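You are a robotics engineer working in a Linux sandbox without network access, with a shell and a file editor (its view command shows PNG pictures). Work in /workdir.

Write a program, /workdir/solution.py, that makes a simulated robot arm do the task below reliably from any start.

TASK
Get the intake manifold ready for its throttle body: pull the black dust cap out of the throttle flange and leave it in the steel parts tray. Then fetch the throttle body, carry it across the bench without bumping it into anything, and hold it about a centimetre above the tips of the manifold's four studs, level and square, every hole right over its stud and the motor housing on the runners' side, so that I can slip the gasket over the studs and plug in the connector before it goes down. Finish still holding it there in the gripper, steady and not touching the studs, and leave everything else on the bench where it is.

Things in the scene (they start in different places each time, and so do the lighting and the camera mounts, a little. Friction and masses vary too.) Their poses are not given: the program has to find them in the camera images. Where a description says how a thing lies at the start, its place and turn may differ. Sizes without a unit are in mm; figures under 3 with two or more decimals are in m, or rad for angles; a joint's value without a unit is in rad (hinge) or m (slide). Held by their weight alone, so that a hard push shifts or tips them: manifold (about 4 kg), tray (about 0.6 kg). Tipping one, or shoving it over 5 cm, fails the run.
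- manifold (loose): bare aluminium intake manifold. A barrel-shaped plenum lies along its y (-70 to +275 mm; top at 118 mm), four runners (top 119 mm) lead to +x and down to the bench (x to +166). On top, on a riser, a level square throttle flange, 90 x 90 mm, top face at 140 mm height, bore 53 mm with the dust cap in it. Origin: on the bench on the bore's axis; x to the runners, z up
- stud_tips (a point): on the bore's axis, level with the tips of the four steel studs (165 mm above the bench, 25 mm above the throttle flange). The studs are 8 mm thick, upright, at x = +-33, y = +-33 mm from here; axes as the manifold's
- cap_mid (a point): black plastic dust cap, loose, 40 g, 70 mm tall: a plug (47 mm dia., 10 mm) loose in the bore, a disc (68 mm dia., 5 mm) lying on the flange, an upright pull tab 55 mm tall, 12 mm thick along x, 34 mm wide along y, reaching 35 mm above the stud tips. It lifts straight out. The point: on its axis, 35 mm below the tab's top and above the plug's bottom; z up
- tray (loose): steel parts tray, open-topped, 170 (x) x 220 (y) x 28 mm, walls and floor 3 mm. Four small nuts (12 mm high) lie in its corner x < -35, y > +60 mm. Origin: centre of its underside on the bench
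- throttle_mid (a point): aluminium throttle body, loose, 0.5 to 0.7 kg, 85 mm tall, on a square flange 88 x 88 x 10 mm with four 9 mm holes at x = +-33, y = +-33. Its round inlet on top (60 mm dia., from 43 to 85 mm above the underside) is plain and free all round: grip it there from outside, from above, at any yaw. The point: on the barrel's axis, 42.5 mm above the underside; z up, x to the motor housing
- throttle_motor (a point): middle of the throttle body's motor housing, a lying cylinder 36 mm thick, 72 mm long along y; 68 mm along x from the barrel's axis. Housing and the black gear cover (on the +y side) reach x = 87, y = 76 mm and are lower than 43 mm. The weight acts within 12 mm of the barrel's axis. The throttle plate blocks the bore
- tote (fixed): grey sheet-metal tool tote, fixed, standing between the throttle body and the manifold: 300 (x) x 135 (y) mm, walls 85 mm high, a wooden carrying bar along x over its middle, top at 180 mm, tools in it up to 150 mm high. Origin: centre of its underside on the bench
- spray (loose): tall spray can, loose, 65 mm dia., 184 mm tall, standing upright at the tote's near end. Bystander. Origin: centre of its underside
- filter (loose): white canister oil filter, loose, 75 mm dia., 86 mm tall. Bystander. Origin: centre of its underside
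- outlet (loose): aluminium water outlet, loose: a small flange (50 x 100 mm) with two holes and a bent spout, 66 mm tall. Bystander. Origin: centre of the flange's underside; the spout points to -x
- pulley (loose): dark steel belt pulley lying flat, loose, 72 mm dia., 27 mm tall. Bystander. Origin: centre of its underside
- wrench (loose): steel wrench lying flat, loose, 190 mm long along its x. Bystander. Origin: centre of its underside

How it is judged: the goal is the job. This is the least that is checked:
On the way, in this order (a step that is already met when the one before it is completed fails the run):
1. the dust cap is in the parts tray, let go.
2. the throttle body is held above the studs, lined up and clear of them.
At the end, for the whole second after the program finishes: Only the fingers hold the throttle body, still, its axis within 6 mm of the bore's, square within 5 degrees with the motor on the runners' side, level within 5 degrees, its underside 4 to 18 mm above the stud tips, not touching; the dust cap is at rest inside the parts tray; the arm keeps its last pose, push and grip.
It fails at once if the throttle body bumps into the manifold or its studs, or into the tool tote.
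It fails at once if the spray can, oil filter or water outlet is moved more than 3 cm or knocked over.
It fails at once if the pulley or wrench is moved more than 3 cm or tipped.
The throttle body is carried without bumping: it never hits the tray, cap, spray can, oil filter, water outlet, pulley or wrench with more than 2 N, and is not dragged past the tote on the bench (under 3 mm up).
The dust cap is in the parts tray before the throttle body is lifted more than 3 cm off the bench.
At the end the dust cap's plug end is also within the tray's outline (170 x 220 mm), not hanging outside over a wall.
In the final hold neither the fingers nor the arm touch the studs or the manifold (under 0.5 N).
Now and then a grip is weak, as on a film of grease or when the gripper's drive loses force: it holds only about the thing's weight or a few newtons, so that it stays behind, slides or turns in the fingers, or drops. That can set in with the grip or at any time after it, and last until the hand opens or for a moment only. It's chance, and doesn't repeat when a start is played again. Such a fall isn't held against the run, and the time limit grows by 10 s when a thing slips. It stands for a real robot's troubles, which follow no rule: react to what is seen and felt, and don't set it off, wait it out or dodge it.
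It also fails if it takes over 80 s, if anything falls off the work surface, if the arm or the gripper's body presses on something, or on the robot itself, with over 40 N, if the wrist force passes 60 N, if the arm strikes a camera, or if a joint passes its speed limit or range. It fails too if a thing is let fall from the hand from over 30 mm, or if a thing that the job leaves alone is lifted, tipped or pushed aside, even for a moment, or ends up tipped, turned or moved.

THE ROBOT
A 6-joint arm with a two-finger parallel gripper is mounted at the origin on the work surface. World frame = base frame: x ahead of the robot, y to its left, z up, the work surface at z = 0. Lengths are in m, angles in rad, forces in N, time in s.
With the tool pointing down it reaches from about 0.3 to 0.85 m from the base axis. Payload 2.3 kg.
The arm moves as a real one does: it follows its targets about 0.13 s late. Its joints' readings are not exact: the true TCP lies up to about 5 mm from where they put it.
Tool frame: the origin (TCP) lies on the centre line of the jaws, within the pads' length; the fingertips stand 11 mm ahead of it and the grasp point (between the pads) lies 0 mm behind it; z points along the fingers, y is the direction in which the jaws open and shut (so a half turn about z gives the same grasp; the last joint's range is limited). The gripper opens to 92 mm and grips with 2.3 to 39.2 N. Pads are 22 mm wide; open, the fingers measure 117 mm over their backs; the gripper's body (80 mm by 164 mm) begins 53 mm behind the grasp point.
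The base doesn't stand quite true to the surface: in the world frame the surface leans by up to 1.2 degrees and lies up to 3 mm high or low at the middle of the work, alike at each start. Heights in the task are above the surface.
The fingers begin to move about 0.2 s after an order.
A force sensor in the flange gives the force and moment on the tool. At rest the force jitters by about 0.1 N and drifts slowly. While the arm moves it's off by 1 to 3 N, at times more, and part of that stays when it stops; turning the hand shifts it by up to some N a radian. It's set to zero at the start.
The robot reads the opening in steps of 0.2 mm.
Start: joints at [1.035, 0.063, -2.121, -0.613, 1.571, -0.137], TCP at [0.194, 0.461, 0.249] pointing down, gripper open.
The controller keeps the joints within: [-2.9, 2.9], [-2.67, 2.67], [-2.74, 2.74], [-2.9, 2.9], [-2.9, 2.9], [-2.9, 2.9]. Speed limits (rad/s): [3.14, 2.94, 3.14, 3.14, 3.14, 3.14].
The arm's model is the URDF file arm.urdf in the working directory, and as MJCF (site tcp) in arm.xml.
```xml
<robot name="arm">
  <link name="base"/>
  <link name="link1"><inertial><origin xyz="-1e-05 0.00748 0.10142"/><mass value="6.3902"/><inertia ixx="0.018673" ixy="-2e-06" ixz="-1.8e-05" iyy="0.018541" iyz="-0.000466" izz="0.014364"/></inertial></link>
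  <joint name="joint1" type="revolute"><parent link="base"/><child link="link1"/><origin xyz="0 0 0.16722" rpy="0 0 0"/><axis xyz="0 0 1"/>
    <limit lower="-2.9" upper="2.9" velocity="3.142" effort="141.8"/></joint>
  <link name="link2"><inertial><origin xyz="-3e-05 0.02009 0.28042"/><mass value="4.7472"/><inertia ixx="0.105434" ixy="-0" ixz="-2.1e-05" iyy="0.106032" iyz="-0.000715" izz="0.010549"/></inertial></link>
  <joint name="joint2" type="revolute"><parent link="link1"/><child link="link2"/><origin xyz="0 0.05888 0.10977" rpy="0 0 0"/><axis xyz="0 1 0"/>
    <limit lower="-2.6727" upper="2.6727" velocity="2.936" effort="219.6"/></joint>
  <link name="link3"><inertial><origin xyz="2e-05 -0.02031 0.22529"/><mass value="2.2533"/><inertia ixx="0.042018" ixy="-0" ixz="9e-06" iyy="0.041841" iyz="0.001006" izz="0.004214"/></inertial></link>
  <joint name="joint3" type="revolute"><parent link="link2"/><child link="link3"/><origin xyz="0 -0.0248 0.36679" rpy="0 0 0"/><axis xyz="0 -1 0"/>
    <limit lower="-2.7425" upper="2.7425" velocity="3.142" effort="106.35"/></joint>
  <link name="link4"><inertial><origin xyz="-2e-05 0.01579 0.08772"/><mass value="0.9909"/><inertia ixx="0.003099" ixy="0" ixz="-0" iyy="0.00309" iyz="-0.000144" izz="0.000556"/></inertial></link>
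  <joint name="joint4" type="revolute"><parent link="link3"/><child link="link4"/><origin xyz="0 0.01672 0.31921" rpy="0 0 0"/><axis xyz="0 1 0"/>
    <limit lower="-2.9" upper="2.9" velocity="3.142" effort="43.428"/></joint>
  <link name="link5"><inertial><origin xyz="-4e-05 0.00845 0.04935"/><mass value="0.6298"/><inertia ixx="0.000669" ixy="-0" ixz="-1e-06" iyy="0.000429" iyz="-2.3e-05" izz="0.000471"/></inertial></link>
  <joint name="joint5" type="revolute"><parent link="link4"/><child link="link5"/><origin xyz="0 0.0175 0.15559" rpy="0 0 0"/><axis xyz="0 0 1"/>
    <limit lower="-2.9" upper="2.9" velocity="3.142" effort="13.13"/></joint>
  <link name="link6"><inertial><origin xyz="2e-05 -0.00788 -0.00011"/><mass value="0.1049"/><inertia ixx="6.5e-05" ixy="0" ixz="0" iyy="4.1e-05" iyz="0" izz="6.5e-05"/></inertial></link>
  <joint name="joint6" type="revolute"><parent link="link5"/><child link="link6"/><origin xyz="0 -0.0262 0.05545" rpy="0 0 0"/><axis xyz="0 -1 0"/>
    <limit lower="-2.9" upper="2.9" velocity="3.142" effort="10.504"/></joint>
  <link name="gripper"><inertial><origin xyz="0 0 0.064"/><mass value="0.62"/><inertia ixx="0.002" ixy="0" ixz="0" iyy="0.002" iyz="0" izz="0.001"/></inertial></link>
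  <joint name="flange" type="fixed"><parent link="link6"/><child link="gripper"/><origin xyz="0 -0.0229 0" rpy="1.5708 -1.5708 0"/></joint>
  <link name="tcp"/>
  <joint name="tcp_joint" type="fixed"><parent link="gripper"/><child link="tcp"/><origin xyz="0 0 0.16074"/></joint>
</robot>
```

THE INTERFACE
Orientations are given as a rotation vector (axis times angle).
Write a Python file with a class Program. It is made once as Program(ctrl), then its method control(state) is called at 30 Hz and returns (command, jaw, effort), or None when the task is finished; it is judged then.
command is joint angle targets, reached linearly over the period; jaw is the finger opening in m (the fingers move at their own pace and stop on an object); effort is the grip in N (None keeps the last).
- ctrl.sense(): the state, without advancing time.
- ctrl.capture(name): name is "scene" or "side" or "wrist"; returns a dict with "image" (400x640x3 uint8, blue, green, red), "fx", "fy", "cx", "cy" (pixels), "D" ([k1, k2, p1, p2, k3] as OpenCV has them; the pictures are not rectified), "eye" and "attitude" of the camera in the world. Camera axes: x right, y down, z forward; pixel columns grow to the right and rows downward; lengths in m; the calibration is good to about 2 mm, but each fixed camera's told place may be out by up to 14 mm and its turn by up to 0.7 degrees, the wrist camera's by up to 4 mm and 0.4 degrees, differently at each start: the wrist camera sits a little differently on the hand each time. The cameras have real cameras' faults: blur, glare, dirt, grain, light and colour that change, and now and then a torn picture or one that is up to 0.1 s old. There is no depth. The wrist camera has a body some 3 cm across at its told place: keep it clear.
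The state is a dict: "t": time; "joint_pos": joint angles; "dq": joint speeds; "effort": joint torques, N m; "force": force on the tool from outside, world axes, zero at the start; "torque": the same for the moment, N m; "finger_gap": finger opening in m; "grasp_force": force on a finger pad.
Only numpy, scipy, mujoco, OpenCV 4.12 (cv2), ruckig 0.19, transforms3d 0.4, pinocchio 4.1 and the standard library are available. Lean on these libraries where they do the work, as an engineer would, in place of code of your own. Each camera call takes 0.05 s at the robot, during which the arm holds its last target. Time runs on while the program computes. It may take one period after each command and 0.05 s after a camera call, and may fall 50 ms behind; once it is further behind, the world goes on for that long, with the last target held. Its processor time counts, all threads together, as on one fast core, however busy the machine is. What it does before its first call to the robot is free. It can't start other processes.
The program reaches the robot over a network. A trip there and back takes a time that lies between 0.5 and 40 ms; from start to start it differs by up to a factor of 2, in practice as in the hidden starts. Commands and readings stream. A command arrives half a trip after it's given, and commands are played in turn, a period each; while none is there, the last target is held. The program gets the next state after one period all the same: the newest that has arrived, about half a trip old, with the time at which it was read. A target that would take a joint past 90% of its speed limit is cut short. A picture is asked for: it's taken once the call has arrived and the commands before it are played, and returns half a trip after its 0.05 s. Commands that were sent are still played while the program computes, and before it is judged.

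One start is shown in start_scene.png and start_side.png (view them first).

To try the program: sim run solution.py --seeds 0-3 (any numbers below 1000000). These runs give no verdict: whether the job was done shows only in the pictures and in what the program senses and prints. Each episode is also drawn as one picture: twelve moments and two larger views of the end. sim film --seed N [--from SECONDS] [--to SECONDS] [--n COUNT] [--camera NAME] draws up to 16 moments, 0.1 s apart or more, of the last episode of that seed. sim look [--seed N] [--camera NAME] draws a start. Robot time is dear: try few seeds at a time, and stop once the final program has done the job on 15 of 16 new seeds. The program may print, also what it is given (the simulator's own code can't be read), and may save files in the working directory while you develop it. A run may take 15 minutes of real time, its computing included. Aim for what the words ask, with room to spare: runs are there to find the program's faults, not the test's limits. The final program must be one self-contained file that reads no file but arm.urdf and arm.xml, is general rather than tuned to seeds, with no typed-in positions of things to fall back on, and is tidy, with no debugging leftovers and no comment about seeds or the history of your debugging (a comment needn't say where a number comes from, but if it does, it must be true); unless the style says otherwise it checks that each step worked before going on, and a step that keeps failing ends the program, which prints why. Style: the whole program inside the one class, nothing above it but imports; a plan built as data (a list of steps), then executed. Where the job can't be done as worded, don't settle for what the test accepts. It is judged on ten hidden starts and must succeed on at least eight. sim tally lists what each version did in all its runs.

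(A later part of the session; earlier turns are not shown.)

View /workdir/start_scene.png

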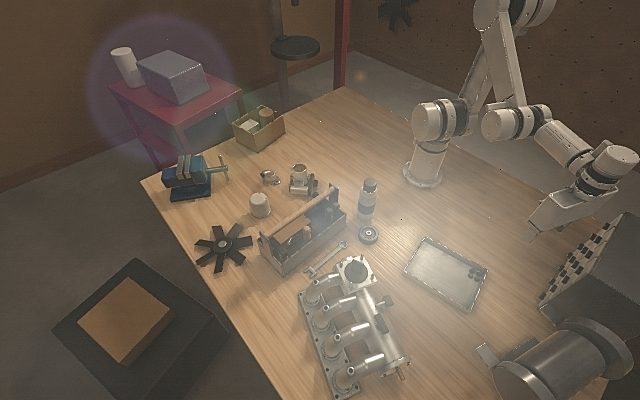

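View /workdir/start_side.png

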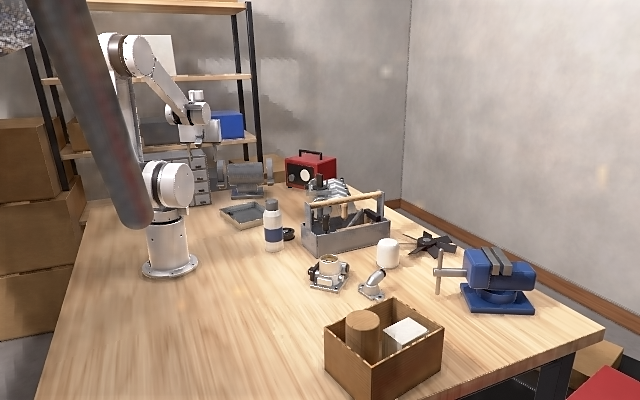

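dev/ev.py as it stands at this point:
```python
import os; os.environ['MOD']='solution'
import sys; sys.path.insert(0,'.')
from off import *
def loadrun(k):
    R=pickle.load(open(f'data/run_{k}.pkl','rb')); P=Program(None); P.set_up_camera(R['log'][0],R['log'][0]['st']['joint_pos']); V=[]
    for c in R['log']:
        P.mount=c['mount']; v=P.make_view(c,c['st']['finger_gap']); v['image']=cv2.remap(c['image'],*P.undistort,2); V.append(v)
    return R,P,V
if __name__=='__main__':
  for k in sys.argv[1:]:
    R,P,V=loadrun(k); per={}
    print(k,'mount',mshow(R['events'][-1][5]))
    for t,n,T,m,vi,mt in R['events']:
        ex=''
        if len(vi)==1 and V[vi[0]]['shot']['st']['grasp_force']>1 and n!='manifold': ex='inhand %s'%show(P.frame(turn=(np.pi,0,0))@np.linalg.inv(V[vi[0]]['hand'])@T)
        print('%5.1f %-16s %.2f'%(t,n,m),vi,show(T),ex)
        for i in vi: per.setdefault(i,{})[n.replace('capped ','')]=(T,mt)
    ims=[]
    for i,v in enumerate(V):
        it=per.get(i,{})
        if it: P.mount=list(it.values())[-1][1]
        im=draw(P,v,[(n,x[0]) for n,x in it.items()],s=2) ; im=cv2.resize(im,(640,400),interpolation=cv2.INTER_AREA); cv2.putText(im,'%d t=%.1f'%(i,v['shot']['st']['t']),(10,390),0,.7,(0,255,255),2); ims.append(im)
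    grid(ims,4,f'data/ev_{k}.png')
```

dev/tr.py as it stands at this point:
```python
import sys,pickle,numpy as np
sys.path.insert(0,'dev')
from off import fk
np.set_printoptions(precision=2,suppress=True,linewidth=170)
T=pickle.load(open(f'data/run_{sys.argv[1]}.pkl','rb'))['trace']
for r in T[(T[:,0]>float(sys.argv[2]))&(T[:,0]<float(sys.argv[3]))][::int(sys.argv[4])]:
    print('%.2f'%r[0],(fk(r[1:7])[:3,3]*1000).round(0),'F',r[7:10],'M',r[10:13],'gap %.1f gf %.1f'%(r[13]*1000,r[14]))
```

```bash
cd /workdir; cat > dev/t7.py <<'E'
from ev import *
ims=[]
for k,a,b in (('92119',20,21),('93428',14,15)):
    R,P,V=loadrun(k); ims+=[cv2.resize(V[i]['image'][40:380,100:500],None,fx=2,fy=2) for i in (a,b)]
    e=[e for e in R['events'] if e[4]==[a]][0]; ih=np.linalg.inv(V[a]['hand'])@e[2]
    for dz in (0,4,8,12,16):
        t=time.process_time()
        T,m=P.fit('throttle',V[b]['hand']@P.frame((0,0,dz/1000))@ih,[V[b]],(.003,.003,.003,.03,.03,.05),reaches=(4,3,2,2,1.5,1.5))
        print(k,dz,round(m,2),show(P.frame(turn=(np.pi,0,0))@np.linalg.inv(V[b]['hand'])@T),time.process_time()-t)
grid(ims,2)
for f in sorted(glob.glob('data/run_*')):
    k=f[9:-4]; R,P,V=loadrun(k); M0=R['events'][0][2]; out=[]
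    for dx,dy in ((0,0),(3,3),(3,-3),(-3,3),(-3,-3)):
        P.mount=P.frame((dx/1000,dy/1000,0))
        T,m=P.fit('capped manifold',M0,V[4:7],(.01,.01,.01,.02,.02,.1),calibrate=True,reaches=(12,10,8,6,4,3,2.5,2,1.5)); out.append((round(m,2),*mshow(P.mount)[:2].round(1).tolist()))
    print(k,out)
E
python dev/t7.py; python dev/tr.py 93612 23.5 26.5 3
```

View /workdir/data/m.png

```text
92119 0 0.34 [ -1.16   0.07 -63.58   0.75  -0.24  44.61] 0.020853306000000016
92119 4 0.43 [ -1.45  -0.1  -66.18   1.04   0.24  44.85] 0.01828398099999995
92119 8 0.54 [ -1.6   -0.11 -68.49   1.08   1.    44.68] 0.017866316999999965
92119 12 0.5 [ -1.43  -0.01 -68.93   0.94   0.83  44.86] 0.018488704999999994
92119 16 0.34 [ -1.01   0.74 -77.87   0.66  -0.81  44.85] 0.018912800000000063
93428 0 0.32 [  0.37   0.69 -60.94   0.29  -0.71  44.87] 0.01940476499999999
93428 4 0.34 [  0.16   0.58 -65.99  -0.06  -1.07  44.72] 0.01746696099999978
93428 8 0.44 [ -0.6    0.33 -73.4   -0.4   -1.25  44.85] 0.017047621000000124
93428 12 0.59 [ -0.72   0.22 -75.29  -0.1   -0.23  44.73] 0.01762577799999976
93428 16 0.58 [ -0.73   0.26 -75.43  -0.07  -0.25  44.74] 0.017715764999999717
90947 [(0.65, 0.7, 2.3), (0.65, 0.8, 2.6), (0.65, 0.8, 1.9), (0.65, 0.6, 2.6), (0.65, 0.6, 1.9)]
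91771 [(0.56, -2.5, 0.1), (0.56, -2.4, 0.4), (0.56, -2.4, -0.2), (0.57, -2.6, 0.4), (0.56, -2.6, -0.2)]
92119 [(0.63, -2.1, 2.2), (0.63, -2.0, 2.5), (0.62, -2.0, 1.9), (0.63, -2.2, 2.6), (0.63, -2.2, 2.0)]
92360 [(0.66, 1.7, 0.9), (0.66, 1.8, 1.2), (0.66, 1.8, 0.6), (0.66, 1.6, 1.2), (0.66, 1.6, 0.6)]
92772 [(0.63, -2.2, 4.8), (0.63, -2.0, 5.2), (0.63, -2.1, 4.0), (0.63, -2.3, 5.1), (0.63, -2.4, 4.4)]
93289 [(0.61, -0.9, 2.6), (0.61, -0.8, 2.9), (0.61, -0.7, 2.3), (0.61, -1.0, 2.9), (0.61, -0.9, 2.3)]
93428 [(0.64, -1.0, -0.4), (0.64, -1.0, -0.1), (0.64, -0.9, -0.7), (0.63, -1.2, -0.1), (0.63, -1.2, -0.7)]
93612 [(0.64, -1.6, 2.3), (0.63, -1.4, 2.6), (0.63, -1.5, 2.0), (0.63, -1.7, 2.6), (0.64, -1.6, 2.0)]
23.58 [483. 330.  91.] F [ 0.6  -1.22 -1.48] M [-0.01  0.   -0.02] gap 11.9 gf 12.2
23.68 [483. 330.  91.] F [ 0.66 -1.06 -1.59] M [-0.02 -0.02 -0.01] gap 11.9 gf 12.2
23.78 [483. 330.  91.] F [ 0.1  -0.88 -1.19] M [-0.01  0.01 -0.  ] gap 11.9 gf 12.2
23.88 [483. 330.  88.] F [ 0.27 -0.53  0.03] M [-0.   -0.01 -0.01] gap 11.9 gf 12.2
23.98 [483. 330.  81.] F [ 0.48 -1.08 -0.71] M [-0.02 -0.01 -0.01] gap 11.9 gf 12.2
24.08 [481. 330.  71.] F [ 0.74 -0.19 -1.45] M [-0.01 -0.    0.  ] gap 11.9 gf 12.2
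24.18 [480. 329.  64.] F [-0.53 -0.82 -1.25] M [-0.01  0.01 -0.02] gap 11.9 gf 12.2
24.28 [481. 330.  64.] F [ 0.04 -0.47 -0.67] M [-0.02 -0.01 -0.01] gap 11.9 gf 12.2
24.38 [481. 330.  65.] F [-0.15 -0.12 -0.74] M [-0.01  0.   -0.  ] gap 11.9 gf 12.2
24.48 [481. 330.  66.] F [ 0.14 -1.05 -1.06] M [-0.02  0.01 -0.01] gap 11.9 gf 12.2
24.58 [482. 330.  66.] F [ 0.17 -0.89 -1.1 ] M [-0.02  0.   -0.01] gap 11.9 gf 12.2
24.68 [482. 330.  66.] F [ 0.17 -0.99 -1.23] M [-0.02  0.01 -0.  ] gap 11.9 gf 12.2
24.78 [482. 330.  66.] F [-0.14 -1.13 -1.21] M [-0.02  0.01 -0.01] gap 11.9 gf 12.2
24.88 [482. 330.  64.] F [-0.13 -0.86 -1.11] M [-0.02  0.02  0.01] gap 11.9 gf 12.2
24.98 [482. 330.  63.] F [ 0.09 -0.01 -1.53] M [-0.01  0.   -0.01] gap 11.9 gf 12.2
25.08 [482. 330.  61.] F [ 0.12 -0.17 -0.9 ] M [-0.01 -0.   -0.  ] gap 11.9 gf 12.2
25.18 [482. 330.  60.] F [ 0.52 -0.5  -0.46] M [-0.02 -0.01 -0.01] gap 11.9 gf 12.2
25.28 [482. 329.  59.] F [ 0.44 -0.25 -1.04] M [-0.01 -0.01 -0.01] gap 11.9 gf 12.2
25.38 [481. 329.  58.] F [ 0.4  -0.74 -0.99] M [-0.01 -0.01 -0.01] gap 11.9 gf 12.2
25.48 [481. 329.  57.] F [ 0.29 -1.07 -0.84] M [-0.03 -0.   -0.01] gap 11.9 gf 12.2
25.58 [481. 329.  57.] F [ 0.18 -0.78 -1.09] M [-0.01 -0.01 -0.  ] gap 11.9 gf 12.2
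25.68 [482. 330.  57.] F [ 0.05 -1.14 -0.4 ] M [-0.02  0.01 -0.01] gap 19.1 gf 0.0
25.78 [482. 330.  57.] F [ 0.12 -0.77 -0.22] M [-0.02  0.   -0.01] gap 31.4 gf 0.0
25.88 [482. 330.  57.] F [ 0.09 -0.9  -0.21] M [-0.02 -0.01 -0.01] gap 39.0 gf 0.0
25.98 [482. 330.  57.] F [ 0.04 -1.04 -0.5 ] M [-0.04  0.01 -0.01] gap 39.8 gf 0.0
26.08 [482. 330.  57.] F [-0.01 -0.79 -0.45] M [-0.02  0.   -0.01] gap 40.0 gf 0.0
26.18 [482. 330.  57.] F [ 0.18 -0.86 -0.34] M [-0.02  0.   -0.01] gap 40.0 gf 0.0
26.28 [482. 330.  58.] F [ 0.36 -0.6  -0.98] M [-0.01 -0.   -0.  ] gap 40.0 gf 0.0
26.38 [481. 329.  64.] F [ 1.34 -1.99 -2.17] M [-0.03  0.   -0.02] gap 40.0 gf 0.0
26.48 [480. 329.  81.] F [ 0.66 -1.19 -2.71] M [-0.02  0.01 -0.  ] gap 40.0 gf 0.0
```

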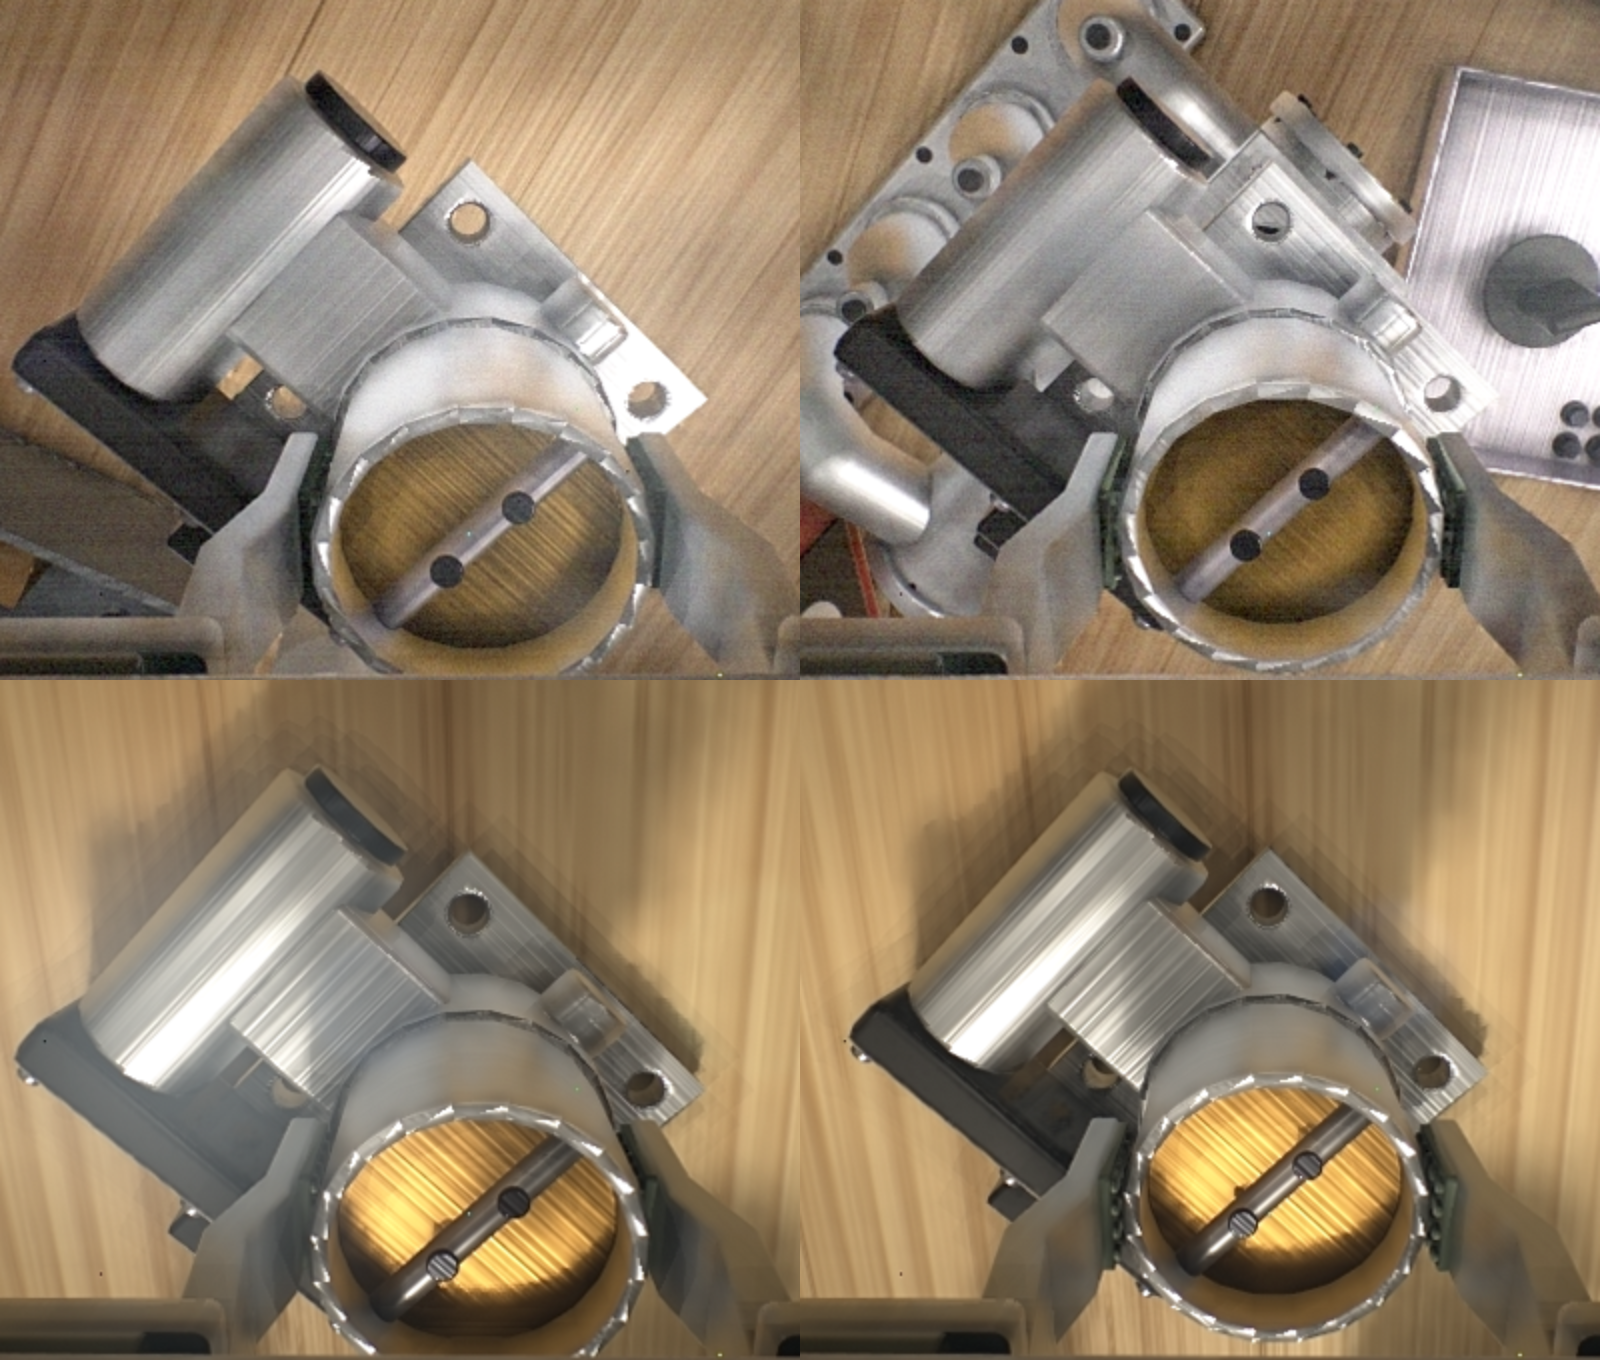

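```bash
cd /workdir; cat > dev/gf.py <<'E'
import sys,pickle,glob,numpy as np
for k in sys.argv[1:] or [f[9:-4] for f in sorted(glob.glob('data/run_*'))]:
    T=pickle.load(open(f'data/run_{k}.pkl','rb'))['trace']; out=[]; last=0
    for r in T:
        if abs(r[14]-last)>1.0: out.append('%.2f:%.0f'%(r[0],r[14])); last=r[14]
    print(k,' '.join(out))
E
python dev/gf.py
```

```text
90947 17.15:6 17.18:20 24.97:0 37.92:39
91771 18.50:7 18.53:20 25.96:0 38.41:39
92119 18.70:8 18.73:20 18.87:6 18.90:3 19.77:0 29.76:8 29.79:20 36.75:0 48.90:39 61.26:0 72.29:39
92360 17.94:7 17.98:20 25.34:0 37.05:39
92772 18.09:10 18.12:20 25.25:0
93289 18.67:8 18.70:20 25.88:0 38.50:39
93428 18.02:8 18.06:20 25.43:0 38.48:39 38.65:37 38.68:35 40.67:0 51.59:39
93612 18.42:7 18.45:20 18.62:14 18.65:13 25.62:0 38.37:39
```

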